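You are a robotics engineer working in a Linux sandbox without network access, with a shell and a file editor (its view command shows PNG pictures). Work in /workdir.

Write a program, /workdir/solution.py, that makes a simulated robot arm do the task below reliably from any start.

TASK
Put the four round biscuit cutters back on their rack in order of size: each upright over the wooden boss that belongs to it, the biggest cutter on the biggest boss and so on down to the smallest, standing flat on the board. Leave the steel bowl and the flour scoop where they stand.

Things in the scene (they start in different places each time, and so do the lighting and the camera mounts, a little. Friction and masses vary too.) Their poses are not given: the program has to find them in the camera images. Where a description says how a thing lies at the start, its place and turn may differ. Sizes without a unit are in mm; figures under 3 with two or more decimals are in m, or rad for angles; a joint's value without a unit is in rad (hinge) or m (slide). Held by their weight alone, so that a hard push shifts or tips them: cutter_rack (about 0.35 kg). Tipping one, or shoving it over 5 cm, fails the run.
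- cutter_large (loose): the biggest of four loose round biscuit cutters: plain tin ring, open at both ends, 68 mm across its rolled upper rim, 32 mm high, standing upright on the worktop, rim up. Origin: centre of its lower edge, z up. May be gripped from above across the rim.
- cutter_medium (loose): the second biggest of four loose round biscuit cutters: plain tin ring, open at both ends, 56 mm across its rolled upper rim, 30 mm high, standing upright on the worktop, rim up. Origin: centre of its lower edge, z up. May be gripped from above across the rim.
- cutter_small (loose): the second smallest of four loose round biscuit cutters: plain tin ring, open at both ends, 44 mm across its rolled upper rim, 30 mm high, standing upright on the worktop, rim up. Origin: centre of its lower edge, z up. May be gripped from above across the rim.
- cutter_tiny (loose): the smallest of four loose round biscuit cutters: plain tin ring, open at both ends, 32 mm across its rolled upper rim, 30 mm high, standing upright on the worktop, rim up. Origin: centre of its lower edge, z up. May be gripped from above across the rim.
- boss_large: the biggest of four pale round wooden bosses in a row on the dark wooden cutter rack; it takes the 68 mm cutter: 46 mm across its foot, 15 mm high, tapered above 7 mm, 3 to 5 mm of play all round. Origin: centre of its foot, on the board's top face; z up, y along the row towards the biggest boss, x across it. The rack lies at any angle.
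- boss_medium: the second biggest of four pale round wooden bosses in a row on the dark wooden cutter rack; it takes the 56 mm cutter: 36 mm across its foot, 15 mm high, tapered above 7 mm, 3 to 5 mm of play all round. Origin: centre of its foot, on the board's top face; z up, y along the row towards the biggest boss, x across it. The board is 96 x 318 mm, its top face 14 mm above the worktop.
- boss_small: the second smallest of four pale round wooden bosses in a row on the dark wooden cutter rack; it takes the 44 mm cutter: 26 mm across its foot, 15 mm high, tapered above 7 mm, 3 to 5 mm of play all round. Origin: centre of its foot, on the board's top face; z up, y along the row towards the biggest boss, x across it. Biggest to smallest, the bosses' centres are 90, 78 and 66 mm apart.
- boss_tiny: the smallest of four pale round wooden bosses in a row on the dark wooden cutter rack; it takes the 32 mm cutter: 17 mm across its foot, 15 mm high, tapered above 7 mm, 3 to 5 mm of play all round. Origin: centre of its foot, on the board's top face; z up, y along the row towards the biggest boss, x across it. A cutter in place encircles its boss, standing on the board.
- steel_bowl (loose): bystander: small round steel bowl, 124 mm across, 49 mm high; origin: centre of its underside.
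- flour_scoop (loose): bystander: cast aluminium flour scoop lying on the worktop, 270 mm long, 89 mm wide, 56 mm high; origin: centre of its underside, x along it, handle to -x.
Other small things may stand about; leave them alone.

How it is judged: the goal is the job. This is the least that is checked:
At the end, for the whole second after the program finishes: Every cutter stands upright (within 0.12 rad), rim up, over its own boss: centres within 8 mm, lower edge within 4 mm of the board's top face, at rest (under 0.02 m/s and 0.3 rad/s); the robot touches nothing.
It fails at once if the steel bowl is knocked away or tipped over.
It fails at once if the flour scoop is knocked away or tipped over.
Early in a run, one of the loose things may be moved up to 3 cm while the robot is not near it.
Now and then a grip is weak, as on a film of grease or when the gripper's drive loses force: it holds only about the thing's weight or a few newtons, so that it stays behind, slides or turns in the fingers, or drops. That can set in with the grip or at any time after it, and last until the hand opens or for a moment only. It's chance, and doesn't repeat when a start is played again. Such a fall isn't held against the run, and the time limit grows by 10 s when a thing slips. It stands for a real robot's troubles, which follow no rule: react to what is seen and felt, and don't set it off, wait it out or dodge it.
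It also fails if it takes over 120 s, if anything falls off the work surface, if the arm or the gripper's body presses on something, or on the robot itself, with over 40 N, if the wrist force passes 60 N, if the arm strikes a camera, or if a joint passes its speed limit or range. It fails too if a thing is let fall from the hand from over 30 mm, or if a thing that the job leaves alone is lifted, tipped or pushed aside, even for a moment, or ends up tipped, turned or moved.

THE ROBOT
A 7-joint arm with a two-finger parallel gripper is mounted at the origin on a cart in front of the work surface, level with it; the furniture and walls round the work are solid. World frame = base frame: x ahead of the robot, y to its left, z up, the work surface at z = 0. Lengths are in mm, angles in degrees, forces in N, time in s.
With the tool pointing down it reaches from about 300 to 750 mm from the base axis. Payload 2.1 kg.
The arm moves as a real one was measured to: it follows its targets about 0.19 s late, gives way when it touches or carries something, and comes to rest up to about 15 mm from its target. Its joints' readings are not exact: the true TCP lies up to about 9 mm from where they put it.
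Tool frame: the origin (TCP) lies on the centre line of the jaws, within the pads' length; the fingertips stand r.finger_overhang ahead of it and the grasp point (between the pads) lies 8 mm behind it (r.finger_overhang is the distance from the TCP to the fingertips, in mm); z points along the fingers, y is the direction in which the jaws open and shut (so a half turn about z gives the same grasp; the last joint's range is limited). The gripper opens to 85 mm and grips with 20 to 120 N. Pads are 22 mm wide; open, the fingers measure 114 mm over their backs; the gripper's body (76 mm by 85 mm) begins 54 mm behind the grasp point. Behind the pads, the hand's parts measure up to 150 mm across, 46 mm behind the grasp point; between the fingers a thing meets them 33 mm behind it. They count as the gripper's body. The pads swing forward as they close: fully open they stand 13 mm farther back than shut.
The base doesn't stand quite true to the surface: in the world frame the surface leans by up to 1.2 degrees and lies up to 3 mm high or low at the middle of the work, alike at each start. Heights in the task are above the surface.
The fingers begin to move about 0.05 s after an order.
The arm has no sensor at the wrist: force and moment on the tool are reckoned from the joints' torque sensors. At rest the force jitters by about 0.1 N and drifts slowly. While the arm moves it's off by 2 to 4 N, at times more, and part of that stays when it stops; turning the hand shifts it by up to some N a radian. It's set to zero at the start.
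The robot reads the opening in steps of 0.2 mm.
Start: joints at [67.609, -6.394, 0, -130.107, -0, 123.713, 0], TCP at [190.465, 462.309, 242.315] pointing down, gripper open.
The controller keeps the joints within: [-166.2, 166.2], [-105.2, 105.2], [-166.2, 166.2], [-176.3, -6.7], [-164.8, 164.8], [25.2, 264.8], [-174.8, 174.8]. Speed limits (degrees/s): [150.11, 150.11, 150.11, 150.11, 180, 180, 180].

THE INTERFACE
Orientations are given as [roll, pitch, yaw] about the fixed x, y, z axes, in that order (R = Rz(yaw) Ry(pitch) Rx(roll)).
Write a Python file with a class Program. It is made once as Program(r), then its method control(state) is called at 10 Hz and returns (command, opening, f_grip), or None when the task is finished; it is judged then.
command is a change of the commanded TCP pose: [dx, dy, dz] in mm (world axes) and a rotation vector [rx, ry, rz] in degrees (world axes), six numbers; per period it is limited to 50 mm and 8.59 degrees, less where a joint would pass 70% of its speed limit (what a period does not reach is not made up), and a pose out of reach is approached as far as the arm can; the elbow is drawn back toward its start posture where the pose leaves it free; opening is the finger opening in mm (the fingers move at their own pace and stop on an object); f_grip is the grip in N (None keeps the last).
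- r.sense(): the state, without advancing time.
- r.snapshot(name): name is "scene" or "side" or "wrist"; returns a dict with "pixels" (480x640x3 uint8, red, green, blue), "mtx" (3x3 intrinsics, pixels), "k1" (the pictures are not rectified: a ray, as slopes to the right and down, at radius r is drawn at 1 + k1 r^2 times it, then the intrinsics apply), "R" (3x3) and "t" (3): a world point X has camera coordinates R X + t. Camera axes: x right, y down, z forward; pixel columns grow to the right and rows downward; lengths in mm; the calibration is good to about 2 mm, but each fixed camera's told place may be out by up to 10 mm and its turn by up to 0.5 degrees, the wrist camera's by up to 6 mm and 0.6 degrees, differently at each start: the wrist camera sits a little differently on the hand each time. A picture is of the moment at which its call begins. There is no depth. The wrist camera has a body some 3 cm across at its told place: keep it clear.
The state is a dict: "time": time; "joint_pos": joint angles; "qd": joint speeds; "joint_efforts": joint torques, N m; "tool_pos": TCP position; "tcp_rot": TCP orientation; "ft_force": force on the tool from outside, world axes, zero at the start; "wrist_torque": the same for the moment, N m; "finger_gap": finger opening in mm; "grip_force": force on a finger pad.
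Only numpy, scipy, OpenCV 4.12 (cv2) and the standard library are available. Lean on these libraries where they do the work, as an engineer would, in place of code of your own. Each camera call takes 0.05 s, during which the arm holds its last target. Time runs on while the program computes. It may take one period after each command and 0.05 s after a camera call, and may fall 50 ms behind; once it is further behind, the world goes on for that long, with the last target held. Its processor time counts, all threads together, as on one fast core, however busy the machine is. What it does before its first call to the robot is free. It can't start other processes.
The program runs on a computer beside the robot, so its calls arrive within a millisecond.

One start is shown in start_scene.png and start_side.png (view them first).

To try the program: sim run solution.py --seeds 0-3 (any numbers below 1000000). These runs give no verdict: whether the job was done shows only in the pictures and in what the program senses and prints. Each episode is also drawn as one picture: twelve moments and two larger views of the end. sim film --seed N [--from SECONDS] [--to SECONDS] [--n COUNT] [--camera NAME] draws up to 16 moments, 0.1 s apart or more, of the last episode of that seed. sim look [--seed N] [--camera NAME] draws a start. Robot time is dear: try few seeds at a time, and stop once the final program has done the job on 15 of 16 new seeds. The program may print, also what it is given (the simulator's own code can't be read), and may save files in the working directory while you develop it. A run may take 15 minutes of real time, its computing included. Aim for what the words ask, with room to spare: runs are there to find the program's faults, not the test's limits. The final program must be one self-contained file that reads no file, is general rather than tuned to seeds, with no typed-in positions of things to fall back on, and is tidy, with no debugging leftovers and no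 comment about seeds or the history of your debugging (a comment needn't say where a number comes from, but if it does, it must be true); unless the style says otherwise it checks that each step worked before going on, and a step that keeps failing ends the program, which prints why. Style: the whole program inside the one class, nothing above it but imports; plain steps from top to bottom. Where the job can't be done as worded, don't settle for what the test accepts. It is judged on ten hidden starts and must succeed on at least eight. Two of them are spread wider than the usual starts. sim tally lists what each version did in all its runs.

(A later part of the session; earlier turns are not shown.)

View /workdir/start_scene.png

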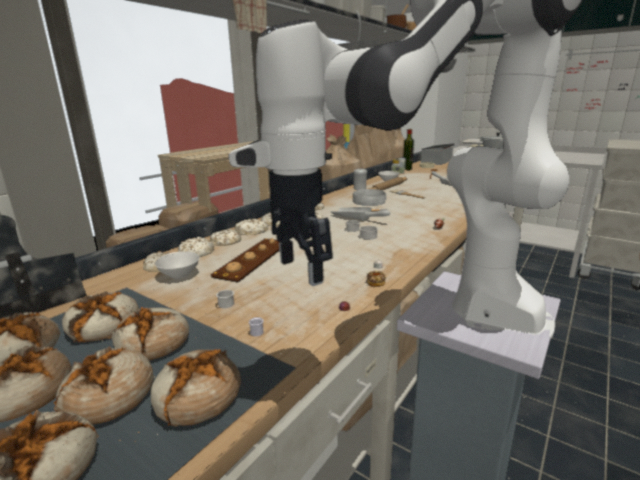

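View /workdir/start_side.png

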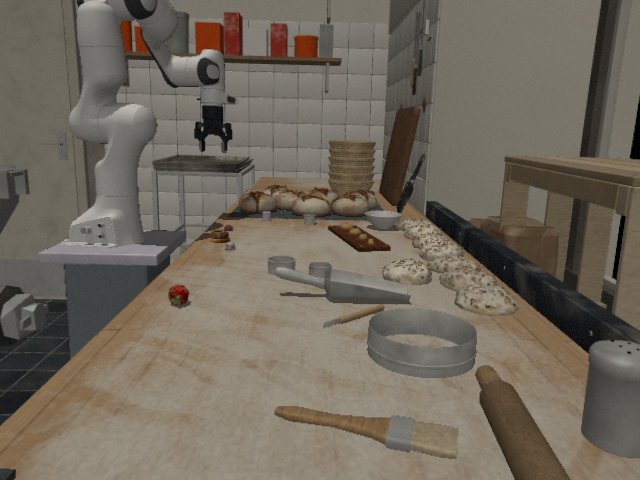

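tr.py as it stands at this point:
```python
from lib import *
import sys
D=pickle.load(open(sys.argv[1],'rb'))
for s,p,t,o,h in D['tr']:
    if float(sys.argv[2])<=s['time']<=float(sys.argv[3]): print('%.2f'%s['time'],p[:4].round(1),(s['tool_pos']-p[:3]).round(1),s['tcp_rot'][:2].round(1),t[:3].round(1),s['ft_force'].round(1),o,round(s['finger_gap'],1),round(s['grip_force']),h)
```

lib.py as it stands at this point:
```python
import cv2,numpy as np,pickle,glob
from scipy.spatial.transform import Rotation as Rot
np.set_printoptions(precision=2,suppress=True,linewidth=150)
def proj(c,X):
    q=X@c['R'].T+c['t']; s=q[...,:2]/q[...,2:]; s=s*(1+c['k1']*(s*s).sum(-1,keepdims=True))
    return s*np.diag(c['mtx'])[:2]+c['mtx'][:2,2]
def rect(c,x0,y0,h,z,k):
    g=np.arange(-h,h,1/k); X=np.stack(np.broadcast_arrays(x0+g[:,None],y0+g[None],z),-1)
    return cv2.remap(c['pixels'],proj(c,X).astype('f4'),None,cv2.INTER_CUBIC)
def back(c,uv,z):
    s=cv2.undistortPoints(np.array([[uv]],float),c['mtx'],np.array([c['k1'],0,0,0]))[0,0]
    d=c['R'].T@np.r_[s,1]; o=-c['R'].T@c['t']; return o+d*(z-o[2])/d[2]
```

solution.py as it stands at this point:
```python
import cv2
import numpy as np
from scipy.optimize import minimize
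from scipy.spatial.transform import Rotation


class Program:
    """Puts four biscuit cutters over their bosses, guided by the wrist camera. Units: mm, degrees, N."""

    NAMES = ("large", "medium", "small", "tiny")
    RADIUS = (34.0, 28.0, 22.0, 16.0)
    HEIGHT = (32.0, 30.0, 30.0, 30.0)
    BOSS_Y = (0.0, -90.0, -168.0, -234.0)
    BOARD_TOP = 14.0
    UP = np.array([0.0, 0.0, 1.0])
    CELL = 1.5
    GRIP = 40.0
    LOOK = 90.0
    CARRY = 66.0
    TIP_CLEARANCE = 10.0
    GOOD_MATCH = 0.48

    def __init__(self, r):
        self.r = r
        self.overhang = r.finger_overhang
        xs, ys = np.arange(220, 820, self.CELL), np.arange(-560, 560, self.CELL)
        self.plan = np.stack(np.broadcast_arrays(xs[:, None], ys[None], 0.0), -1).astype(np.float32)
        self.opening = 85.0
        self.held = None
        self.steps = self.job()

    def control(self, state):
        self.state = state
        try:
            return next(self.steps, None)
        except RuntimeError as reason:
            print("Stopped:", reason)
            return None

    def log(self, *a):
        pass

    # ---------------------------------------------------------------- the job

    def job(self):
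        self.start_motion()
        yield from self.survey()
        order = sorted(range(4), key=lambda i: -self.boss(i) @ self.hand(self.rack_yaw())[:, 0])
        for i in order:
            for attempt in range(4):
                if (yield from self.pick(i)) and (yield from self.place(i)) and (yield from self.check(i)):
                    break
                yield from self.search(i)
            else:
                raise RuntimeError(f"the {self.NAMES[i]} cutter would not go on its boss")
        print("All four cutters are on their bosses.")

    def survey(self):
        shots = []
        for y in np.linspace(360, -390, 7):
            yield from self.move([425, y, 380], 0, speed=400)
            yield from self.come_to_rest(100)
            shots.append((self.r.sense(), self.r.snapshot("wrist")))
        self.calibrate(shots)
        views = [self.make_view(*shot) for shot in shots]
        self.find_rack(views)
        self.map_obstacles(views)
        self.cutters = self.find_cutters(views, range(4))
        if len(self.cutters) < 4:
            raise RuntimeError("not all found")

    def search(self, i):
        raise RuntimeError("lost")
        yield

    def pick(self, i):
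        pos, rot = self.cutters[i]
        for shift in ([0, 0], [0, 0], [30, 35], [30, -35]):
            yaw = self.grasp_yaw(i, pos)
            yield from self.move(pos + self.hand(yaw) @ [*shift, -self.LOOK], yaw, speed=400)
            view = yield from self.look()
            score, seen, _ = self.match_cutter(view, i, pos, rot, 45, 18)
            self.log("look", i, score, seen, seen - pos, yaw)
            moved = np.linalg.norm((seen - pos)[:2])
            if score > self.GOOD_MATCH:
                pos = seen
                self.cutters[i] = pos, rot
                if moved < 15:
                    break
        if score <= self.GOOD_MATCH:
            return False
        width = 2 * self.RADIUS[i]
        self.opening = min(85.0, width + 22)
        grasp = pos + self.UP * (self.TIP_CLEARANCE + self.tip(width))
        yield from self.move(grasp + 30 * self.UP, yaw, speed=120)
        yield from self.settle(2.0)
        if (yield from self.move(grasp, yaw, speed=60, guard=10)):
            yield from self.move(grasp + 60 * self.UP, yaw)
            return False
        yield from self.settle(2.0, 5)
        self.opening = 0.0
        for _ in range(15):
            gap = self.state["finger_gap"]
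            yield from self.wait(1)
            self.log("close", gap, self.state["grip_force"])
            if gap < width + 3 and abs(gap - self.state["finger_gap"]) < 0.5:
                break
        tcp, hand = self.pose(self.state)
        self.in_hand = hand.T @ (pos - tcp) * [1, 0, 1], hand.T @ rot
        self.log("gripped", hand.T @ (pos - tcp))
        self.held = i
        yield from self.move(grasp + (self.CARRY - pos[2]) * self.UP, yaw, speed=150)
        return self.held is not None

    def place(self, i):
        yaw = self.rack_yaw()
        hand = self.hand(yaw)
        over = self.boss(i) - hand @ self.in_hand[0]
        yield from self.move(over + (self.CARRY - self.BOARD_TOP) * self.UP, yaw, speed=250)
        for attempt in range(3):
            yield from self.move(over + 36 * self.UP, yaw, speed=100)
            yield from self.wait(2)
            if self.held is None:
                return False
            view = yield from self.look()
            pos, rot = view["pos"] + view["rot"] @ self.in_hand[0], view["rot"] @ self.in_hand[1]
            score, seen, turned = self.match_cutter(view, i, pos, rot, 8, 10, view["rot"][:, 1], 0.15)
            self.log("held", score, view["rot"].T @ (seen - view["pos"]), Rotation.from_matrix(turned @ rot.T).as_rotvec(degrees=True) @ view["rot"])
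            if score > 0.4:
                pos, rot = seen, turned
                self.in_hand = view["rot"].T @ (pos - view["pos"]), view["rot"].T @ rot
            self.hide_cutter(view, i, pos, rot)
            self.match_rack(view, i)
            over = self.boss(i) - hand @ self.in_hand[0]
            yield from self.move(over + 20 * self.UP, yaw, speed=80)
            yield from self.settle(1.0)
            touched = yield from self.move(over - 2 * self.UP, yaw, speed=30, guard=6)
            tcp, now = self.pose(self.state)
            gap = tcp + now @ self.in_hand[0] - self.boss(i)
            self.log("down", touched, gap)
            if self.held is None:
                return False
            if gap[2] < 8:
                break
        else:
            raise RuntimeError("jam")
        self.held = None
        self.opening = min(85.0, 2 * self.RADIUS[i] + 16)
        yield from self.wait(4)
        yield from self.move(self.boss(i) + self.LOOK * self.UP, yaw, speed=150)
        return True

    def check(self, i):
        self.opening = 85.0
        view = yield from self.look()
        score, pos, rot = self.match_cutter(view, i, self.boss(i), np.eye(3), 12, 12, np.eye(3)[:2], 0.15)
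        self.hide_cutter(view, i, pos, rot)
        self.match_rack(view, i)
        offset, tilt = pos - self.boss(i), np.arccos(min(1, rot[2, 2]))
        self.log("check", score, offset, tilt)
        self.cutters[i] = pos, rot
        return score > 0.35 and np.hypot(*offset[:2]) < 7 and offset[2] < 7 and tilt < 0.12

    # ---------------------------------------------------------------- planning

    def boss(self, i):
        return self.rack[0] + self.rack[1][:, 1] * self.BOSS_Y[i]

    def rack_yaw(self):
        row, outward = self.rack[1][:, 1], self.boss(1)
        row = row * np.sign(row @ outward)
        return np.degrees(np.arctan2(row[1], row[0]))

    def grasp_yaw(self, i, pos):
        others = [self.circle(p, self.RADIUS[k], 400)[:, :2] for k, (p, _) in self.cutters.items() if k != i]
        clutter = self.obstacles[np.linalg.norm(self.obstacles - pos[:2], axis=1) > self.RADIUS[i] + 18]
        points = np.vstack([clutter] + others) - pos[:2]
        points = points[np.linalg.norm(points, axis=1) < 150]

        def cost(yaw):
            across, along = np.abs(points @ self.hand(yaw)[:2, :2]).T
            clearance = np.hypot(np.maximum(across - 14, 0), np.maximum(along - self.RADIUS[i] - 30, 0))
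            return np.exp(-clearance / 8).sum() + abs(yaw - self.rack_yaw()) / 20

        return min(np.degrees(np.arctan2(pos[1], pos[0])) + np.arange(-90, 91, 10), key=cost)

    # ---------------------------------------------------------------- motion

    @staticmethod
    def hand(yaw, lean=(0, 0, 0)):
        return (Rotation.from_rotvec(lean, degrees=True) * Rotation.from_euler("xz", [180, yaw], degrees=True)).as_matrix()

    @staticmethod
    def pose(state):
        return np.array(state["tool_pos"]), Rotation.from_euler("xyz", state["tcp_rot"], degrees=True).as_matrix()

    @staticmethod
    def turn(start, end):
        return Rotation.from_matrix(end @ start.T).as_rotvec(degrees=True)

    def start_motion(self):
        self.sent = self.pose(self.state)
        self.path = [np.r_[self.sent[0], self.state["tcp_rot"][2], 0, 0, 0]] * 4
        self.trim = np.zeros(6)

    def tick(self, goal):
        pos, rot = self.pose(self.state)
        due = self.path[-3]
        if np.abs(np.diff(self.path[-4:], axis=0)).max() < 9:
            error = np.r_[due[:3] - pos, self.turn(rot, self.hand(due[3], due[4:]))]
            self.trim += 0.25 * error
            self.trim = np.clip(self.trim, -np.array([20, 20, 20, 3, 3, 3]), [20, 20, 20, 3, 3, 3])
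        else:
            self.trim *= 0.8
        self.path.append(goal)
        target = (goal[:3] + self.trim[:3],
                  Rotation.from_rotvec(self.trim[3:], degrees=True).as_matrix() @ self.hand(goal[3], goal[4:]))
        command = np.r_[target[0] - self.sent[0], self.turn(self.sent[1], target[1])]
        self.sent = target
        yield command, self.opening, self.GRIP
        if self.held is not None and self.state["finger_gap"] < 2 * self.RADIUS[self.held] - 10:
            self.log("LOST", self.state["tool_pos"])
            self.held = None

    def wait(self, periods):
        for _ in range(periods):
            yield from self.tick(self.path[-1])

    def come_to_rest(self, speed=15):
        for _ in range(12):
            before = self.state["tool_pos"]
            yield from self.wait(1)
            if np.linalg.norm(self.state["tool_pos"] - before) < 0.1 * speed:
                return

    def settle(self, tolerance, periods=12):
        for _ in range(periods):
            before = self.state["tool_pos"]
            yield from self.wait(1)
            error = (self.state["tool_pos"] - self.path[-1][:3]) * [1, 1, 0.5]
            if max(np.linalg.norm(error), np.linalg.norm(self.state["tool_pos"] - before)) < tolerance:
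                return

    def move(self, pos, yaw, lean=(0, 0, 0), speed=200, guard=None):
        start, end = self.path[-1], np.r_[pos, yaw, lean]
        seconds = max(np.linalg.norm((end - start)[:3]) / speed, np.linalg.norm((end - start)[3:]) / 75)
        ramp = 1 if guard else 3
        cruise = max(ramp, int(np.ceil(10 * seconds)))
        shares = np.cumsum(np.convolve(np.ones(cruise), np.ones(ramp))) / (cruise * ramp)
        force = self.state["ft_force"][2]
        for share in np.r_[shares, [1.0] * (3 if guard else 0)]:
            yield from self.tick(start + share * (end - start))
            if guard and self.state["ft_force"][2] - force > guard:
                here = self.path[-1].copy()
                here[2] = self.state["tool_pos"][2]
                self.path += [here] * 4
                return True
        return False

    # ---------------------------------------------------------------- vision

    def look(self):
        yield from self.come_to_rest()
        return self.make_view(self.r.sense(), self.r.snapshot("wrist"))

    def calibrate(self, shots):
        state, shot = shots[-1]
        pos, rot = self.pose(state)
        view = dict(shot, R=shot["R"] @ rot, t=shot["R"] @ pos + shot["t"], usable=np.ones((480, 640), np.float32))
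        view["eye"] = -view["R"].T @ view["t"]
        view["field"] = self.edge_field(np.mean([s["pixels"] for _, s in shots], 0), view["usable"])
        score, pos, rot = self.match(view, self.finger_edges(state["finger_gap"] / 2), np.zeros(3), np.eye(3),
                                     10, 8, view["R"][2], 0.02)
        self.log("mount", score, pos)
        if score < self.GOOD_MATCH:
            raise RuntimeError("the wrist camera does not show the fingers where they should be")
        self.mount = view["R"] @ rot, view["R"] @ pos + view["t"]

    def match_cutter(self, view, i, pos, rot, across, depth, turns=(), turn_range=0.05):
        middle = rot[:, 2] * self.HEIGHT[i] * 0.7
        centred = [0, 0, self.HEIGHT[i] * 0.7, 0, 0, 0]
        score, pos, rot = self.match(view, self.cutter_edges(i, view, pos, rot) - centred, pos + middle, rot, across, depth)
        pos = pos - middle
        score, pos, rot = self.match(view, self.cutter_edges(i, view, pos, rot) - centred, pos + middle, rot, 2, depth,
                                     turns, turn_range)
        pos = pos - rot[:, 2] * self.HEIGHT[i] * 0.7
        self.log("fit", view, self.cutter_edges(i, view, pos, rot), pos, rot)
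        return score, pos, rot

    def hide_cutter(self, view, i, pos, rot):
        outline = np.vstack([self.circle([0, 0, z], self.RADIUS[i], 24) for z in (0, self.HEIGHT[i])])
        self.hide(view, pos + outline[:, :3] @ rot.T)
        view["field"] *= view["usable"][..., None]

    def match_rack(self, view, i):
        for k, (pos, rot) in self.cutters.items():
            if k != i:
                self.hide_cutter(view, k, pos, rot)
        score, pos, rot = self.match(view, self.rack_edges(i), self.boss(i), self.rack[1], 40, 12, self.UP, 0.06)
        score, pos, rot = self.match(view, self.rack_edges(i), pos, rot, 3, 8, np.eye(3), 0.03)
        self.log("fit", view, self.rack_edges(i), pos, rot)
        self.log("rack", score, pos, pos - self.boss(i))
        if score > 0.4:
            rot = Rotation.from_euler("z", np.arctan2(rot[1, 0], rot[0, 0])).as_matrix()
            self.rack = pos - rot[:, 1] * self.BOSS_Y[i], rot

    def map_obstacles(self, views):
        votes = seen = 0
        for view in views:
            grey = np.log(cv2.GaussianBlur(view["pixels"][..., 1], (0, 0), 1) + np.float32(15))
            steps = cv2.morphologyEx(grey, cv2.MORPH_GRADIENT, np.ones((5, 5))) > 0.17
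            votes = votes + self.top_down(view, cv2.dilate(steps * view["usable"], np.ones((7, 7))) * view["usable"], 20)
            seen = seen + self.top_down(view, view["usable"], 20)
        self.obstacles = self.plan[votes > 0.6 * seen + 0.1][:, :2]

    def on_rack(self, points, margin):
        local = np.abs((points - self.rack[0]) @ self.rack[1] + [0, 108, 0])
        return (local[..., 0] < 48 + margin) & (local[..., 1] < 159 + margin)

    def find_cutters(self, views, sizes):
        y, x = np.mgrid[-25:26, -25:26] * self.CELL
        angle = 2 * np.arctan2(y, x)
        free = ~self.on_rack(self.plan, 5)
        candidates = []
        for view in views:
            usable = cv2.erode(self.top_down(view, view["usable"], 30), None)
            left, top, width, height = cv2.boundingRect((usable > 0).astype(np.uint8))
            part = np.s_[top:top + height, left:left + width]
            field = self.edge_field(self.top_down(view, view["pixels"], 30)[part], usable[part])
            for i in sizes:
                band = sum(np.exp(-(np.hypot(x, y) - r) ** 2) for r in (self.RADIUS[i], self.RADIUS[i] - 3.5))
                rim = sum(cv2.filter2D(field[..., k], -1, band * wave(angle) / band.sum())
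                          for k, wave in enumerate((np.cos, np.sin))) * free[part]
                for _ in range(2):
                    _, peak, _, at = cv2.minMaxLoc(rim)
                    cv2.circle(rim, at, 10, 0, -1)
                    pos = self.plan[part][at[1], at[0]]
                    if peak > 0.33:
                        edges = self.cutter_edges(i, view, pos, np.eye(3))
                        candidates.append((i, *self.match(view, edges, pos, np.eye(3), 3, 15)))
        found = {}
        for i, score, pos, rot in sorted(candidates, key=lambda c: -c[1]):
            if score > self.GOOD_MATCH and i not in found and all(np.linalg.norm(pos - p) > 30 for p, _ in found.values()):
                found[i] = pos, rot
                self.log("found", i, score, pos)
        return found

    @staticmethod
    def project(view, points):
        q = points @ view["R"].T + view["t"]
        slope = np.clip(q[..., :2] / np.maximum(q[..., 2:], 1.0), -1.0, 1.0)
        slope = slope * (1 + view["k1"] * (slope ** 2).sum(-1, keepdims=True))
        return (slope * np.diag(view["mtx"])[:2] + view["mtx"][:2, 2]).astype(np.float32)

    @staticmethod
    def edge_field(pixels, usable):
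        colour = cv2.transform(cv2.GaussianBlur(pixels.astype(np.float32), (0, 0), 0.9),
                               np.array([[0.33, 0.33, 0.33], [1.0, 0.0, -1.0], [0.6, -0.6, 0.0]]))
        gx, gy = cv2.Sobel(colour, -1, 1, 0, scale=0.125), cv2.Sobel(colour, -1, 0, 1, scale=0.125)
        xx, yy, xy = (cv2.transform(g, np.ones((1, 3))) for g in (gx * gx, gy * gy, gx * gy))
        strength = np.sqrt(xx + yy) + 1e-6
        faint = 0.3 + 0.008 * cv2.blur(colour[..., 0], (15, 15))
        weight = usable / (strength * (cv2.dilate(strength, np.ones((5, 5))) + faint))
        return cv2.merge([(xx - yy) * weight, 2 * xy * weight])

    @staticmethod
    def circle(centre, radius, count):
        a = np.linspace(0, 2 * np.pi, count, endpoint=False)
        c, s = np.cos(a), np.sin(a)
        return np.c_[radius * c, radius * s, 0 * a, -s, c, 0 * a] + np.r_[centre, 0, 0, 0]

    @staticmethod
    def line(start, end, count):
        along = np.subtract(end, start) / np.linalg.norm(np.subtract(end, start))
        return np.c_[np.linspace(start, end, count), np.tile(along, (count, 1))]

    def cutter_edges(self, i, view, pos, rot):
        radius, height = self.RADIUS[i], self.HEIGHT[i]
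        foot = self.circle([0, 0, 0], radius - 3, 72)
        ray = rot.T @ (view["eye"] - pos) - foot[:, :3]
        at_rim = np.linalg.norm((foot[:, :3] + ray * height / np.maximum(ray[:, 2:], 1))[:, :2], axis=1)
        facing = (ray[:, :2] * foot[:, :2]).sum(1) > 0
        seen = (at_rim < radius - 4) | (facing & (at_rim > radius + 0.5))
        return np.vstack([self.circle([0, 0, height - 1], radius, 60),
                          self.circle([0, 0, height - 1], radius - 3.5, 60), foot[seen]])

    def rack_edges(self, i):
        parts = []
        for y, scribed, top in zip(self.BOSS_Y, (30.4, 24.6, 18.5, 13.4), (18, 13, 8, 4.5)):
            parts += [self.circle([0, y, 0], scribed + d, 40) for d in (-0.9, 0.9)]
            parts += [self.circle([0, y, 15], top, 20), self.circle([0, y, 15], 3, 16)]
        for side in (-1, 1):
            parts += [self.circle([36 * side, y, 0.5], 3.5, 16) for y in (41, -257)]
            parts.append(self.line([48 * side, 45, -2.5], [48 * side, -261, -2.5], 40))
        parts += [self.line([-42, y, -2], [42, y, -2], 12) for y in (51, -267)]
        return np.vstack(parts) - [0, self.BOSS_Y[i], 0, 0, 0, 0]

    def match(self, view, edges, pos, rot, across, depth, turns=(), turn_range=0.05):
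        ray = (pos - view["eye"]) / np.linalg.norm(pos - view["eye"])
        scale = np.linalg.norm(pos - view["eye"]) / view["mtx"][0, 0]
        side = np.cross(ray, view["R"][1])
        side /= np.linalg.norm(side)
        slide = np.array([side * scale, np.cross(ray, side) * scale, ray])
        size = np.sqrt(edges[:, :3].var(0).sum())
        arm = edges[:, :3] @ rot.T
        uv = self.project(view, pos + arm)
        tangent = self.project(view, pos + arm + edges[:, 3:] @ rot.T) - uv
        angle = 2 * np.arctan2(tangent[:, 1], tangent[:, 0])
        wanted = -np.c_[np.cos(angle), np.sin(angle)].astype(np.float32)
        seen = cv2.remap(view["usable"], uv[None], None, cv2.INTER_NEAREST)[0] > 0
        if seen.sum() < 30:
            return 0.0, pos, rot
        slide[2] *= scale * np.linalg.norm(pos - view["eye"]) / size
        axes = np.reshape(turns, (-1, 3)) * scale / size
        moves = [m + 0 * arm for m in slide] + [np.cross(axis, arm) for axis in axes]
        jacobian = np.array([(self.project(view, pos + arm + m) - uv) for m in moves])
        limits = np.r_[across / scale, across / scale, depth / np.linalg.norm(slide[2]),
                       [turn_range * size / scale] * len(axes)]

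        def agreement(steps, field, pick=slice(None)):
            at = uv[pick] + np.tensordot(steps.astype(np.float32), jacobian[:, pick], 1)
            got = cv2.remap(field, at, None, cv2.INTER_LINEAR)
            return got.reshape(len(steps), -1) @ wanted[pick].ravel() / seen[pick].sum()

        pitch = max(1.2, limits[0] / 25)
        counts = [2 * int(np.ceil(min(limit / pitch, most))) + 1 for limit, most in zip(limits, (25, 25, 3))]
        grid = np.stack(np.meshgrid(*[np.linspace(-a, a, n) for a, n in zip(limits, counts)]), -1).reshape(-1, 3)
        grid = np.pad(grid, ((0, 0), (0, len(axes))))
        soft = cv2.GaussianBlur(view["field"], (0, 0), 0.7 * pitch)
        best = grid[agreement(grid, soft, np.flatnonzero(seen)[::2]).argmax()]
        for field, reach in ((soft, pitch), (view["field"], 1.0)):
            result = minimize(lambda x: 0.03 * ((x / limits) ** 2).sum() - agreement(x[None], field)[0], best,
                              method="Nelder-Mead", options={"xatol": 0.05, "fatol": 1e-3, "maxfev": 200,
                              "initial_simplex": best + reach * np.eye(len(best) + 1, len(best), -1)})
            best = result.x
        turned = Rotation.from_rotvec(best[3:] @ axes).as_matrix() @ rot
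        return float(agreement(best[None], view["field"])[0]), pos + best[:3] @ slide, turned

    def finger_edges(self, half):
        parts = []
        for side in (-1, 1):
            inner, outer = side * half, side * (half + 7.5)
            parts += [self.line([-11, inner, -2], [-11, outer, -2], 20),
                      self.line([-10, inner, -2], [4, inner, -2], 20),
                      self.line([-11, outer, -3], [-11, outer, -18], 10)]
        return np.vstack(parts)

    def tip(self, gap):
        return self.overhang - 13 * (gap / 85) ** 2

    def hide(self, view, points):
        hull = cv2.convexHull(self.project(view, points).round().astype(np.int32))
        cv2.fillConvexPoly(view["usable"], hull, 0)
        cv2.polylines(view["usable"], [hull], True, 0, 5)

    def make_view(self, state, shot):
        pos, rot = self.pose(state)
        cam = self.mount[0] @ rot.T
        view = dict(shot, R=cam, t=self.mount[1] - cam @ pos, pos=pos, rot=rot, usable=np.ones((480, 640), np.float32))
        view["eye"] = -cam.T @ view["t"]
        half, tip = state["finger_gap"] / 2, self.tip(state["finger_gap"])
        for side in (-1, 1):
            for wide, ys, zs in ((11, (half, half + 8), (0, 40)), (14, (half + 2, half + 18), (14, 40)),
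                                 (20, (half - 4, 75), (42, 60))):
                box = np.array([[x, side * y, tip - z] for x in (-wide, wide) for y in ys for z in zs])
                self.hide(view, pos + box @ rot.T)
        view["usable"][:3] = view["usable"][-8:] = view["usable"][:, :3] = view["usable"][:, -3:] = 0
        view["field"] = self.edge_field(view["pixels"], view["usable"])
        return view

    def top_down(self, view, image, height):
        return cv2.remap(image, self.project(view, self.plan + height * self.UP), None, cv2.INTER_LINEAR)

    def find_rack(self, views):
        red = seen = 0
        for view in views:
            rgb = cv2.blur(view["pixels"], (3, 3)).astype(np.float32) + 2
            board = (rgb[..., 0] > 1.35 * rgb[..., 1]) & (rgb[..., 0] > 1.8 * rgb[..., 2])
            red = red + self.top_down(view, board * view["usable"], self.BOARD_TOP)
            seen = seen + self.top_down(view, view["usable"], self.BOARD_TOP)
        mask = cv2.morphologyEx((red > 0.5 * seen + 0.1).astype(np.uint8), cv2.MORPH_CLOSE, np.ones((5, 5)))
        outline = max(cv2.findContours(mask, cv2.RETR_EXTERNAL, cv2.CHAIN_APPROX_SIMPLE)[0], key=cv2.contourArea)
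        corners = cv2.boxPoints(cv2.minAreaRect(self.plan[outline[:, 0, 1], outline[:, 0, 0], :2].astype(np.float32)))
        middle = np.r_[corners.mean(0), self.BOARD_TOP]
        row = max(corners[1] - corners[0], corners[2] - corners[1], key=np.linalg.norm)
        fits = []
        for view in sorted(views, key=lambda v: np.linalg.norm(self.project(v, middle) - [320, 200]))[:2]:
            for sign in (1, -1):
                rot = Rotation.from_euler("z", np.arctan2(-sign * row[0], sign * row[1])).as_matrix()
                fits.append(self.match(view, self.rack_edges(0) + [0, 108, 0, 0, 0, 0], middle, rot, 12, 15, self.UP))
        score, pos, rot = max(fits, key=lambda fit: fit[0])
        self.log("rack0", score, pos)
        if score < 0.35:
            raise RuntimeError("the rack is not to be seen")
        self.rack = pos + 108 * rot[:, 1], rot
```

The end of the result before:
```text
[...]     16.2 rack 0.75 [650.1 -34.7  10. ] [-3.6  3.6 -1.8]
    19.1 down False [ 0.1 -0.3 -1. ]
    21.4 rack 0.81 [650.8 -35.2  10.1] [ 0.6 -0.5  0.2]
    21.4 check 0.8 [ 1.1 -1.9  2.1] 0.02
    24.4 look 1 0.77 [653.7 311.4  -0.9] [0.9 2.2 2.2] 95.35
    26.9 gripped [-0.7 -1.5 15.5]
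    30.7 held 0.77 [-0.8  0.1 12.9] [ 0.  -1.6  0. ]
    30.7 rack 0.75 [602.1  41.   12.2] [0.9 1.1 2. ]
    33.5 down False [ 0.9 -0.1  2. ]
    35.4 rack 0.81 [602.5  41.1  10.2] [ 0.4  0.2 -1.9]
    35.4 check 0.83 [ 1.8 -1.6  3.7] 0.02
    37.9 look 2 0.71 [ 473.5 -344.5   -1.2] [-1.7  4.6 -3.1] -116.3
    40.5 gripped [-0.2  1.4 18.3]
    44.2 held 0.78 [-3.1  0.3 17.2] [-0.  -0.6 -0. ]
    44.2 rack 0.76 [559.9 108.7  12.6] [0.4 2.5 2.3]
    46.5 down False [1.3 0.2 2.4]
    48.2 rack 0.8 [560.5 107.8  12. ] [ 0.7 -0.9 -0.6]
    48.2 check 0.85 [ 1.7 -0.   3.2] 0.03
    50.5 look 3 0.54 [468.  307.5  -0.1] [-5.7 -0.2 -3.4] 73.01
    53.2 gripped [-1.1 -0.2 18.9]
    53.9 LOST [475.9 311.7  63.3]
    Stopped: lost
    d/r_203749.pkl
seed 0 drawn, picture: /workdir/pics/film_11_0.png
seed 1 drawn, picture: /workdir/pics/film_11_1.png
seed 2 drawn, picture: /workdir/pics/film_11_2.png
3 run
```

```bash
cd /workdir; python3 tr.py d/r_203749.pkl 52.5 55 | cut -c1-150; sim film --seed 2 --from 53 --to 55.1 --n 12 --camera wrist; cat > t6.py <<'E'
from lib import *
from solution import Program
from scipy.optimize import minimize
class r: finger_overhang=11
P=Program(r); out={}
for f in ['203219','203052','203749']:
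  D=pickle.load(open('d/r_%s.pkl'%f,'rb')); P.mount=D['mount']; F=D['fits']
  for (k,uv,p,R),(k2,uv2,p2,R2) in zip(F,F[1:]):
    if k==k2 and np.linalg.norm(p-p2)<8:
        v=P.make_view(*D['raw'][k])
        i=int(np.argmax([P.match(v,P.cutter_edges(i,v,p,R),p,R,1,1)[0] for i in range(4)]))
        E=P.cutter_edges(i,v,p,R); H=P.HEIGHT[i]; Rr=P.RADIUS[i]
        ray=(p-v['eye']); p0=p+ray*(p2[2]-p[2])/ray[2]
        res=[]
        for sl,z,rad in [(np.s_[:60],H-1,Rr),(np.s_[60:120],H-1,Rr-3.5),(np.s_[120:],0,Rr-3)]:
            e=E[sl]; u=e[:,:3]*[1,1,0]; u/=np.linalg.norm(u,axis=1)[:,None]
            c0=p+R2[:,2]*z; c0=c0+(c0-v['eye'])*(p2[2]+z-c0[2])/(c0-v['eye'])[2]
            def sc(x):
                X=c0+[x[0],x[1],0]+(u*x[2])@R2.T; a=P.project(v,X); t=P.project(v,X+e[:,3:]@R2.T)-a; an=2*np.arctan2(t[:,1],t[:,0])
                g=cv2.remap(v['field'],a[None],None,cv2.INTER_LINEAR)[0]; return (g*np.c_[np.cos(an),np.sin(an)]).sum(1).mean()
            u=u@R.T@R2; u[:,2]=0; e=e.copy(); e[:,3:]=e[:,3:]@R.T@R2
            x0=np.array([0,0,rad*1.015]); o=minimize(sc,x0,method='Nelder-Mead',options=dict(initial_simplex=x0+.3*np.eye(4,3,-1)))
            res+=[(v['rot'].T@(c0+[*o.x[:2],0]-p2-R2[:,2]*z))[0],o.x[2]-Rr,-o.fun]
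        out.setdefault(i,[]).append(res)
for i in sorted(out): print(i);print(np.array(out[i]))
E
python3 t6.py
```

```text
52.58 [468.  307.5  19.1  73. ] [-1.8 -1.4 -1.9] [179.9   0.1] [ 2.5  4.  -0.2] [ 0.1 -0.3  0.1] 54.0 54.0 0 None
52.67 [468.  307.5  19.1  73. ] [-1.9 -1.  -2. ] [179.9   0.1] [3.  4.2 0.3] [ 0.2 -0.6 -0.2] 54.0 54.0 0 None
52.77 [468.  307.5  19.1  73. ] [-1.8 -0.6 -1.8] [179.9   0. ] [3.4 4.4 0.8] [-0.2 -1.  -0.1] 0.0 54.0 0 None
52.88 [468.  307.5  19.1  73. ] [-1.3 -0.1 -1.4] [179.9  -0. ] [3.7 4.4 1.1] [-0.3 -1.2 -0.3] 0.0 48.0 0 None
52.98 [468.  307.5  19.1  73. ] [-0.8  0.4 -1. ] [179.9  -0.1] [3.9 4.3 1.4] [-0.9 -1.3 -0. ] 0.0 33.3 0 None
53.08 [468.  307.5  19.1  73. ] [ 0.2  1.  -0.3] [179.8  -0.2] [3.9 4.1 1.5] [-0.5 -0.9 -0.7] 0.0 27.5 39 None
53.17 [468.  307.5  23.5  73. ] [ 0.5  0.9 -4.7] [179.8  -0.2] [3.8 3.8 1.5] [-0.6 -0.7 -1.2] 0.0 27.5 39 3
53.27 [468.  307.5  32.3  73. ] [  0.6   0.7 -13.5] [179.8  -0.2] [3.6 3.7 1.6] [-0.5 -0.5 -1.4] 0.0 29.6 6 3
53.38 [468.  307.5  45.5  73. ] [  1.    0.9 -26.5] [179.8  -0.3] [3.4 3.4 1.6] [-0.7 -0.2 -1.7] 0.0 29.8 4 3
53.48 [468.  307.5  58.7  73. ] [  2.6   2.  -38.1] [179.8  -0.5] [2.7 2.7 1.3] [-0.4 -1.  -3. ] 0.0 29.8 4 3
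53.58 [468.  307.5  71.9  73. ] [  4.8   3.5 -46.2] [179.6  -0.8] [2.2 2.2 1. ] [-0.6 -0.  -2. ] 0.0 29.8 4 3
53.67 [468.  307.5  80.8  73. ] [  6.3   4.1 -45.2] [179.5  -0.8] [1.7 1.8 0.8] [-0.5  0.2 -1.1] 0.0 29.8 4 3
53.77 [468.  307.5  85.2  73. ] [  7.2   4.2 -36.2] [179.5  -0.8] [1.4 1.4 0.7] [ 0.7  0.8 -1.2] 0.0 29.8 3 3
53.88 [468.  307.5  85.2  73. ] [  7.9   4.3 -21.8] [179.3  -0.8] [1.4 1.4 0.7] [ 0.1  0.  -0.3] 0.0 18.6 0 None
picture: /workdir/pics/part_1_2.png
0
[[ 2.1   0.29  0.8   2.19 -3.44  0.78  0.88 -2.79  0.86]
 [ 1.31  0.39  0.89  1.35 -3.3   0.84  0.52 -2.7   0.83]
 [ 4.23  0.2   0.78  4.27 -3.53  0.86  2.79 -2.78  0.85]]
1
[[ 3.95  0.56  0.9   3.96 -3.27  0.79  2.9  -2.54  0.84]
 [ 1.58  0.42  0.89  1.63 -3.33  0.83  0.71 -2.65  0.82]
 [ 4.78  0.44  0.9   4.79 -3.33  0.87  3.64 -2.58  0.85]]
2
[[ 4.43  0.43  0.89  4.51 -3.37  0.75  3.63 -2.55  0.84]
 [ 2.8   0.27  0.89  2.83 -3.49  0.83  1.66 -2.81  0.81]
 [ 3.16  0.3   0.91  3.16 -3.5   0.9   2.26 -2.67  0.85]]
3
[[ 4.09 -0.03  0.86  2.62 -3.4   0.59  2.99 -2.48  0.79]
 [ 5.11 -0.13  0.77  3.77 -3.43  0.74  3.6  -2.53  0.75]]
```

View /workdir/pics/part_1_2.png

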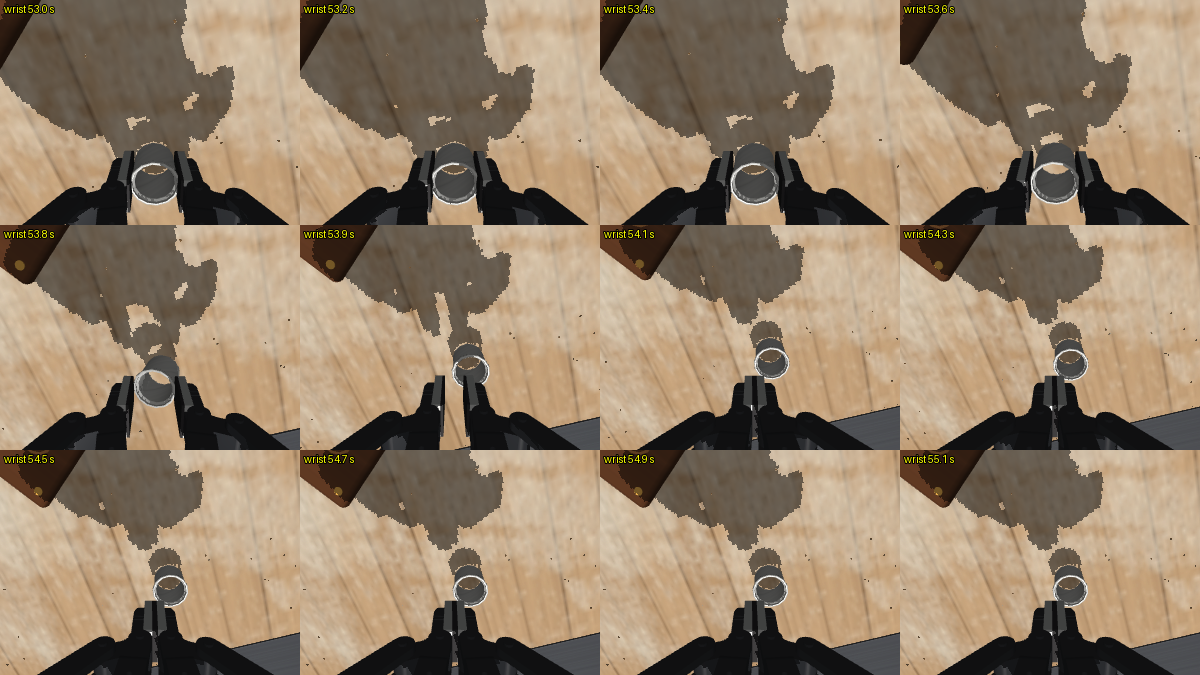

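```bash
cd /workdir; python3 - <<'E'
s=open('solution.py').read()
a=s.index("        foot = self.circle([0, 0, 0], radius - 3, 72)"); b=s.index("    def rack_edges")
s=s[:a]+'''        eye = rot.T @ (view["eye"] - pos)
        foot = self.circle([0, 0, 0], radius - 3.5, 72)
        facing = ((eye - foot[:, :3]) * foot[:, :3])[:, :2].sum(1) > 0
        foot[facing] = self.circle([0, 0, 0], radius - 2.4, 72)[facing]
        at_rim = np.linalg.norm((foot[:, :3] + (eye - foot[:, :3]) * height / max(eye[2], 1))[:, :2], axis=1)
        seen = (at_rim < radius - 4) | (facing & (at_rim > radius + 0.5))
        return np.vstack([self.circle([0, 0, height], radius, 60),
                          self.circle([0, 0, height], radius - 3.6, 60), foot[seen]])

'''+s[b:]
open('solution.py','w').write(s)
E
cat > t7.py <<'E'
from lib import *
from solution import Program
class r: finger_overhang=11
P=Program(r); out={}; rows=[]
for f in ['203219','203052','203749']:
  D=pickle.load(open('d/r_%s.pkl'%f,'rb')); P.mount=D['mount']; F=D['fits']
  for (k,uv,p,R),(k2,uv2,p2,R2) in zip(F,F[1:]):
    if k==k2:
        v=P.make_view(*D['raw'][k])
        i=int(np.argmax([P.match(v,P.cutter_edges(i,v,p,R),p,R,1,1)[0] for i in range(4)]))
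        s,pc,Rc=P.match_cutter(v,i,p,R,3,8)
        P.hide_cutter(v,i,p,R)
        E=P.rack_edges(i); n=116*4
        pins=E[np.r_[[np.arange(100,116)+116*j for j in range(4)]].ravel()]
        s1,p1,_=P.match(v,E[:n],p2,R2,2,8,P.UP,.02)
        s3,p3,_=P.match(v,E[n:],p2,R2,2,8,P.UP,.02)
        print(i,'held' if np.linalg.norm(p-p2)>8 else 'check',round(s,2),v['rot'].T@(pc-p),'circ',round(s1,2),round((p1-p2)[2],1),'rest',round(s3,2),round((p3-p2)[2],1), v['rot'].T@(pc-p2))
        for j,rr in enumerate((30.4, 24.6, 18.5, 13.4)):
            c=p2+R2[:,1]*(P.BOSS_Y[j]-P.BOSS_Y[i]); rs=np.arange(rr-3,rr+3,.1); a=np.linspace(0,6.28,100)
            X=c+np.stack([rs[:,None]*np.cos(a),rs[:,None]*np.sin(a),0*a+0*rs[:,None]],-1)@R2.T
            uv=P.project(v,X); ok=cv2.remap(v['usable'],uv,None,0).min(0)>0
            if ok.mean()>.95:
                g=cv2.remap(v['pixels'][...,0].astype('f4'),uv,None,1)[:,ok].mean(1); g=np.maximum(g-(g.max()+np.median(g))/2,0); out.setdefault(j,[]).append((g@rs)/g.sum())
for j in out: print(j,np.array(out[j]))
E
python3 t7.py
```

```text
0 held 0.5 [ 0.06  0.14 -0.78] circ 0.67 0.7 rest 0.93 -0.2 [  8.2   -4.24 -39.87]
0 check 0.71 [0.1  0.   0.75] circ 0.79 -1.0 rest 0.83 -0.3 [ 0.19 -0.37 -1.7 ]
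1 held 0.54 [ 0.55 -0.28  1.52] circ 0.71 0.6 rest 0.95 -0.4 [  1.79   4.55 -36.57]
1 check 0.74 [ 0.34 -0.    1.18] circ 0.64 2.0 rest 0.92 0.3 [ 1.71 -1.1  -2.97]
2 held 0.53 [ 1.07 -0.25  2.2 ] circ 0.68 0.2 rest 0.85 -0.3 [  4.11   3.09 -35.97]
2 check 0.71 [0.46 0.01 1.53] circ 0.63 2.5 rest 0.89 -0.0 [ 2.55 -1.32 -2.48]
3 held 0.45 [ 4.34 -0.28  8.07] circ 0.49 -1.7 rest 0.78 -0.1 [  1.01   0.69 -28.28]
3 check 0.58 [ 2.1  -0.08  4.  ] circ 0.46 3.5 rest 0.82 0.2 [ 3.42 -2.19 -0.05]
3 held 0.5 [2.35 0.32 3.1 ] circ 0.75 0.2 rest 0.91 -0.2 [ -7.02   7.19 -37.07]
3 check 0.6 [ 1.56 -0.14  3.22] circ 0.81 -0.9 rest 0.86 0.2 [4.02 0.46 0.38]
2 held 0.6 [ 0.72 -0.21  1.79] circ 0.69 0.5 rest 0.92 -0.0 [ -5.55   4.44 -35.22]
2 check 0.74 [ 0.13 -0.03  1.  ] circ 0.56 0.7 rest 0.83 -0.3 [ 0.7   0.33 -1.89]
1 held 0.54 [ 0.41 -0.03  1.32] circ 0.74 1.5 rest 0.9 -0.6 [  2.63   0.41 -34.88]
1 check 0.73 [ 0.11 -0.02  0.92] circ 0.59 1.5 rest 0.92 -0.2 [-0.16  0.73 -2.14]
0 held 0.54 [ 0.12 -0.11 -0.6 ] circ 0.75 -0.4 rest 0.74 -0.0 [  1.75   1.24 -36.64]
0 check 0.73 [ 0.08 -0.03  0.71] circ 0.45 2.1 rest 0.78 -0.0 [-0.17  0.17 -1.81]
0 held 0.51 [ 0.24  0.19 -0.52] circ 0.75 0.6 rest 0.84 -0.3 [ 10.33   3.84 -41.13]
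0 check 0.75 [ 0.2  -0.02  1.15] circ 0.82 -0.9 rest 0.83 -0.0 [ 2.42  0.06 -0.96]
1 held 0.51 [ 0.6  -0.03  1.46] circ 0.75 0.6 rest 0.82 -0.4 [ -1.49   0.56 -33.48]
1 check 0.76 [ 0.23 -0.01  1.23] circ 0.66 1.9 rest 0.87 0.4 [ 2.57 -0.6  -2.48]
2 held 0.59 [ 0.85 -0.09  1.92] circ 0.72 0.5 rest 0.83 -0.3 [  1.98   2.44 -32.24]
2 check 0.76 [ 0.53 -0.05  1.84] circ 0.62 1.3 rest 0.86 0.1 [ 1.55 -1.49 -1.31]
2 [18.4  18.44 16.89 18.4  18.4  16.52 18.4  18.42]
3 [13.32 13.33 12.88 13.3  13.32]
1 [22.32 24.55 24.54 21.88 24.51 24.13]
```

```bash
cd /workdir; cat > t8.py <<'E'
from lib import *
from solution import Program
from scipy.optimize import least_squares
class r: finger_overhang=11
P=Program(r); fr=[]
def model(i,d,v,p,R):
    rad,H=P.RADIUS[i],P.HEIGHT[i]; eye=R.T@(v['eye']-p)
    foot=P.circle([0,0,0],rad-3,72); facing=((eye-foot[:,:3])*foot[:,:3])[:,:2].sum(1)>0
    at=np.linalg.norm((foot[:,:3]+(eye-foot[:,:3])*H/eye[2])[:,:2],axis=1)
    return (at<rad-4.5)&~facing,facing&(at>rad+1),facing
def pts(i,d,m):
    rad,H=P.RADIUS[i],P.HEIGHT[i]
    return np.vstack([P.circle([0,0,H+d[1]],rad+d[0],72),P.circle([0,0,H+d[3]],rad+d[2],72),P.circle([0,0,0],rad+d[4],72)[m[0]],P.circle([0,0,0],rad+d[5],72)[m[1]]])
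for f in ['203219','203052','203749']:
  D=pickle.load(open('d/r_%s.pkl'%f,'rb')); P.mount=D['mount']; F=D['fits']
  for n,(k,uv,p,R) in enumerate(F):
    if len(uv)>300: continue
    v=P.make_view(*D['raw'][k]); sz=np.ptp(uv[:60,0])*np.linalg.norm((v['R']@(p+[0,0,30])+v['t'])[2])/513/2
    i=int(np.argmin(np.abs(np.array(P.RADIUS)-sz))); z=None; kind='look'
    if n+1<len(F) and F[n+1][0]==k:
        kind='held'
        if np.linalg.norm(F[n+1][2]-p)<8: z=F[n+1][2][2]; R=F[n+1][3]; kind='check'
    fr.append((i,v,p,R,z,kind))
for grp in [(0,),(1,),(2,),(3,)]:
    G=[f for f in fr if f[0] in grp]; M=[model(f[0],0,*f[1:4]) for f in G]
    x=np.r_[[0,-1,-3.5,-1,-3,-3],np.zeros(6*len(G))]
    def uvs(x):
        o=[]
        for j,(f,m) in enumerate(zip(G,M)):
            q=x[6+6*j:12+6*j]; E=pts(f[0],x,m); R=Rot.from_rotvec(q[3:]*.02).as_matrix()@f[3]; X=f[2]+q[:3]+E[:,:3]@R.T
            qq=X@f[1]['R'].T+f[1]['t']; s=qq[:,:2]/qq[:,2:]; s=s*(1+f[1]['k1']*(s*s).sum(1,keepdims=True)); u=s*np.diag(f[1]['mtx'])[:2]+f[1]['mtx'][:2,2]
            o.append((u,P.project(f[1],X+E[:,3:]@R.T)-u))
        return o
    for it in range(4):
        T=[]
        for f,(u,t) in zip(G,uvs(x)):
            t/=np.linalg.norm(t,axis=1)[:,None]; nn=np.c_[-t[:,1],t[:,0]]; o=np.arange(-3,3.01,.25); an=2*np.arctan2(nn[:,1],nn[:,0])
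            g=cv2.remap(f[1]['field'],(u[:,None]+o[:,None]*nn[:,None]).astype('f4'),None,cv2.INTER_CUBIC); g=g[...,0]*np.cos(an)[:,None]+g[...,1]*np.sin(an)[:,None]
            b=g.argmax(1); T.append((u+o[b,None]*nn,nn,(g.max(1)>.6)&(b>0)&(b<len(o)-1)))
        def res(x):
            r=[((u-a)*nn).sum(1)*w for (u,_),(a,nn,w) in zip(uvs(x),T)]
            for j,f in enumerate(G):
                q=x[6+6*j:12+6*j]; r.append(q[3:]*(1 if f[5]!='held' else .3))
                if f[4] is not None: r.append([(f[2][2]+q[2]-f[4])*.5])
            return np.concatenate(r)
        x=least_squares(res,x,loss='soft_l1',f_scale=.5).x
    print(grp,x[:6],np.median(np.abs(res(x))))
    for j,f in enumerate(G): print('  ',f[5],f[1]['rot'].T@x[6+6*j:9+6*j],f[1]['rot'].T@x[9+6*j:12+6*j]*1.15)
E
python3 t8.py
```

```text
(0,) [ 0.14  0.12 -3.55  0.21 -2.92 -2.32] 0.012799204458202065
   look [0.29 0.13 1.44] [-0.46  0.06 -0.  ]
   held [1.44 0.05 2.06] [-0.35  1.27 -0.01]
   check [ 1.18 -0.07  2.44] [-0.58 -0.78  0.01]
   look [ 0.34 -0.1   1.51] [ 0.16  0.26 -0.  ]
   look [ 0.48 -0.1   1.72] [0.27 0.15 0.  ]
   held [1.47 0.01 2.17] [ 0.22  1.22 -0.  ]
   check [ 0.99 -0.08  2.34] [0.04 0.06 0.  ]
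   look [-0.39  0.11  0.74] [-0.32 -0.79 -0.01]
   held [1.6  0.05 2.35] [-0.45  1.26 -0.01]
   check [ 1.07 -0.1   2.3 ] [ 0.11 -0.98  0.  ]
(1,) [ 0.26  0.29 -3.48  0.37 -2.84 -2.21] 0.010275381924153934
   look [1.5  0.4  3.57] [-0.99  1.16 -0.01]
   held [2.14 0.1  3.29] [-0.89  1.43 -0.02]
   check [ 1.72 -0.08  3.66] [-0.31 -0.07  0.  ]
   look [1.   0.03 2.88] [-0.27  0.15  0.01]
   held [1.99 0.04 3.19] [-0.14  1.35 -0.01]
   check [ 1.57 -0.13  3.62] [0.1  0.08 0.  ]
   look [ 1.13 -0.11  3.06] [ 0.19  0.11 -0.  ]
   held [ 2.21 -0.07  3.26] [-0.02  1.45  0.01]
   check [ 1.71 -0.02  3.67] [ 0.04 -0.18  0.  ]
(2,) [ 0.16  0.12 -3.55  0.24 -2.95 -2.3 ] 0.009087601232554036
   look [-0.39  0.44  0.86] [-0.96 -0.84 -0.  ]
   held [2.24 0.05 3.33] [-0.87  1.42 -0.02]
   check [ 1.62 -0.06  3.26] [-0.46  0.31 -0.  ]
   look [0.26 0.43 1.93] [-1.01 -0.39 -0.01]
   held [2.13 0.28 3.29] [-0.95  1.35 -0.03]
   check [ 1.57 -0.11  3.2 ] [-0.01 -0.62 -0.01]
   look [1.44 0.19 3.21] [-0.5   1.03 -0.  ]
   held [2.14 0.07 3.27] [-0.41  1.43 -0.01]
   check [ 1.75 -0.04  3.5 ] [0.13 0.03 0.  ]
(3,) [-0.11 -0.67 -3.22 -3.45 -3.35 -1.6 ] 0.24256191723834444
   look [ 3.1  -0.02  5.15] [-0.49 -0.12  0.  ]
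   held [ 4.41 -0.13  5.94] [-0.47 -1.19  0.  ]
   check [2.54 0.1  3.76] [-0.97  0.21 -0.  ]
   look [2.33 0.1  4.29] [-0.69 -0.85 -0.  ]
   held [4.57 0.28 6.37] [-0.78 -1.06 -0.01]
   check [ 2.25 -0.02  3.21] [ 0.09 -0.79 -0.01]
   look [ 2.43 -0.39  3.03] [ 0.52  0.24 -0.  ]
```

```bash
cd /workdir; python3 - <<'E'
s=open('solution.py').read()
a=s.index("        radius, height = self.RADIUS[i], self.HEIGHT[i]\n        eye"); b=s.index("    def rack_edges")
s=s[:a]+'''        radius, height = self.RADIUS[i], self.HEIGHT[i]
        lip, lip_drop, bore, bore_drop, inside, outside = self.SECTION[i]
        eye = rot.T @ (view["eye"] - pos)
        foot = self.circle([0, 0, 0], radius - inside, 72)
        facing = ((eye - foot[:, :3]) * foot[:, :3])[:, :2].sum(1) > 0
        foot[facing] = self.circle([0, 0, 0], radius - outside, 72)[facing]
        at_rim = np.linalg.norm((foot[:, :3] + (eye - foot[:, :3]) * height / max(eye[2], 1))[:, :2], axis=1)
        seen = (at_rim < radius - 4) | (facing & (at_rim > radius + 0.5))
        return np.vstack([self.circle([0, 0, height - lip_drop], radius - lip, 60),
                          self.circle([0, 0, height - bore_drop], radius - bore, 60), foot[seen]])

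'''+s[b:]
s=s.replace("    BOSS_Y =","    SECTION = ((-0.1, 0, 3.6, 0, 2.95, 2.35),) * 3 + ((0.1, 0.8, 3.2, 3.3, 3.3, 1.7),)\n    BOSS_Y =",1)
s=s.replace("(30.4, 24.6, 18.5, 13.4)","(30.4, 24.5, 18.4, 13.3)")
open('solution.py','w').write(s)
E
cat > t7.py <<'E'
from lib import *
from solution import Program
import time
class r: finger_overhang=11
P=Program(r)
for f in ['203219','203052','203749','196860','200863']:
  D=pickle.load(open('d/r_%s.pkl'%f,'rb')); P.mount=D['mount']; F=D['fits']
  for n,(k,uv,p,R) in enumerate(F):
    if len(uv)>300: continue
    v=P.make_view(*D['raw'][k]); sz=np.ptp(uv[:60,0])*np.linalg.norm((v['R']@(p+[0,0,30])+v['t'])[2])/513/2
    i=int(np.argmin(np.abs(np.array(P.RADIUS)-sz))); kind='look'
    if n+1<len(F) and F[n+1][0]==k: kind='held' if np.linalg.norm(F[n+1][2]-p)>8 else 'check'
    t=time.time(); s,pc,Rc=P.match_cutter(v,i,p+[4,3,2],np.eye(3),*{'look':(45,18),'held':(8,10,v['rot'][:,1],.15),'check':(12,12,np.eye(3)[:2],.15)}[kind])
    print(i,kind,round(s,2),v['rot'].T@(pc-{'look':p,'held':v['pos'],'check':F[min(n+1,len(F)-1)][2]}[kind]),round(np.degrees(np.arccos(Rc[2,2])),1),round(time.time()-t,2))
E
python3 t7.py
```

```text
0 look 0.75 [ 0.16 -0.05  1.12] 0.0 0.03
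0 held 0.75 [-1.79  0.18 14.09] 0.2 0.02
0 check 0.82 [ 1.1  -0.46 -0.48] 1.3 0.04
1 look 0.57 [ 0.35 -0.02  1.48] 0.0 0.04
1 held 0.69 [-1.4   0.21 19.13] 0.7 0.03
1 check 0.84 [ 2.56 -1.2  -1.8 ] 1.0 0.04
2 look 0.55 [-0.22  0.09  0.5 ] 0.0 0.03
2 held 0.77 [-0.8   0.05 18.02] 0.6 0.03
2 check 0.83 [ 3.52 -1.39 -1.31] 1.0 0.04
3 look 0.68 [ 3.22 -0.22  5.33] 0.0 0.03
3 held 0.7 [ 1.3  -0.01 21.23] 1.0 0.03
3 check 0.76 [ 4.03 -2.04  0.22] 0.9 0.03
3 look 0.7 [ 2.47 -0.12  4.16] 0.0 0.03
3 held 0.75 [ 0.87  0.   21.98] 1.9 0.03
3 check 0.77 [4.75 0.54 0.61] 0.7 0.04
2 look 0.68 [0.14 0.08 1.17] 0.0 0.03
2 held 0.77 [-0.33 -0.02 19.34] 1.1 0.03
2 check 0.83 [ 1.93  0.32 -0.29] 0.3 0.04
1 look 0.77 [ 0.46 -0.02  1.56] 0.0 0.04
1 held 0.85 [-3.12 -0.01 15.82] 0.3 0.03
1 check 0.84 [ 0.69  0.65 -0.99] 0.6 0.04
0 look 0.77 [ 0.11 -0.03  0.89] 0.0 0.04
0 look 0.73 [0.3  0.01 1.23] 0.0 0.04
0 held 0.84 [-1.21 -0.21 12.24] 0.2 0.03
0 check 0.85 [ 0.71  0.11 -0.37] 0.6 0.03
0 look 0.72 [-0.08 -0.01  0.78] 0.0 0.05
0 held 0.75 [-0.16  0.18 13.36] 1.0 0.03
0 check 0.83 [ 3.16 -0.   -0.22] 0.3 0.05
1 look 0.85 [ 0.52 -0.01  1.63] 0.0 0.05
1 held 0.85 [ 0.86  0.09 15.26] 0.6 0.04
1 check 0.87 [ 3.59 -0.61 -1.25] 0.3 0.04
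2 look 0.71 [0.67 0.   2.1 ] 0.0 0.03
2 held 0.79 [-1.25  0.06 19.9 ] 0.6 0.04
2 check 0.88 [ 2.55 -1.45 -0.27] 0.3 0.04
3 look 0.74 [ 1.54 -0.2   0.78] 0.0 0.03
3 look 0.62 [ 2.6  -0.31  3.83] 0.0 0.04
3 held 0.65 [-0.33  0.13 21.92] 0.8 0.04
3 check 0.74 [ 4.62 -0.01 -2.21] 0.9 0.05
2 look 0.64 [ 0.4  -0.05  1.68] 0.0 0.04
2 held 0.73 [-2.87  0.16 16.76] 0.6 0.04
2 held 0.78 [-2.85  0.27 16.79] 0.7 0.03
2 held 0.78 [-2.88  0.32 16.74] 0.5 0.04
3 look 0.63 [ 2.49 -0.28  3.69] 0.0 0.04
3 held 0.69 [ 0.16  0.14 21.68] 0.5 0.04
3 held 0.71 [-0.03  0.2  21.43] 0.7 0.04
3 held 0.65 [ 0.16 -0.   21.75] 0.4 0.03
3 check 0.73 [ 4.5   0.06 -0.44] 0.9 0.04
3 check 0.73 [0.4  4.33 0.67] 0.8 0.04
3 check 0.75 [ 0.61 -4.36  1.16] 0.5 0.04
```

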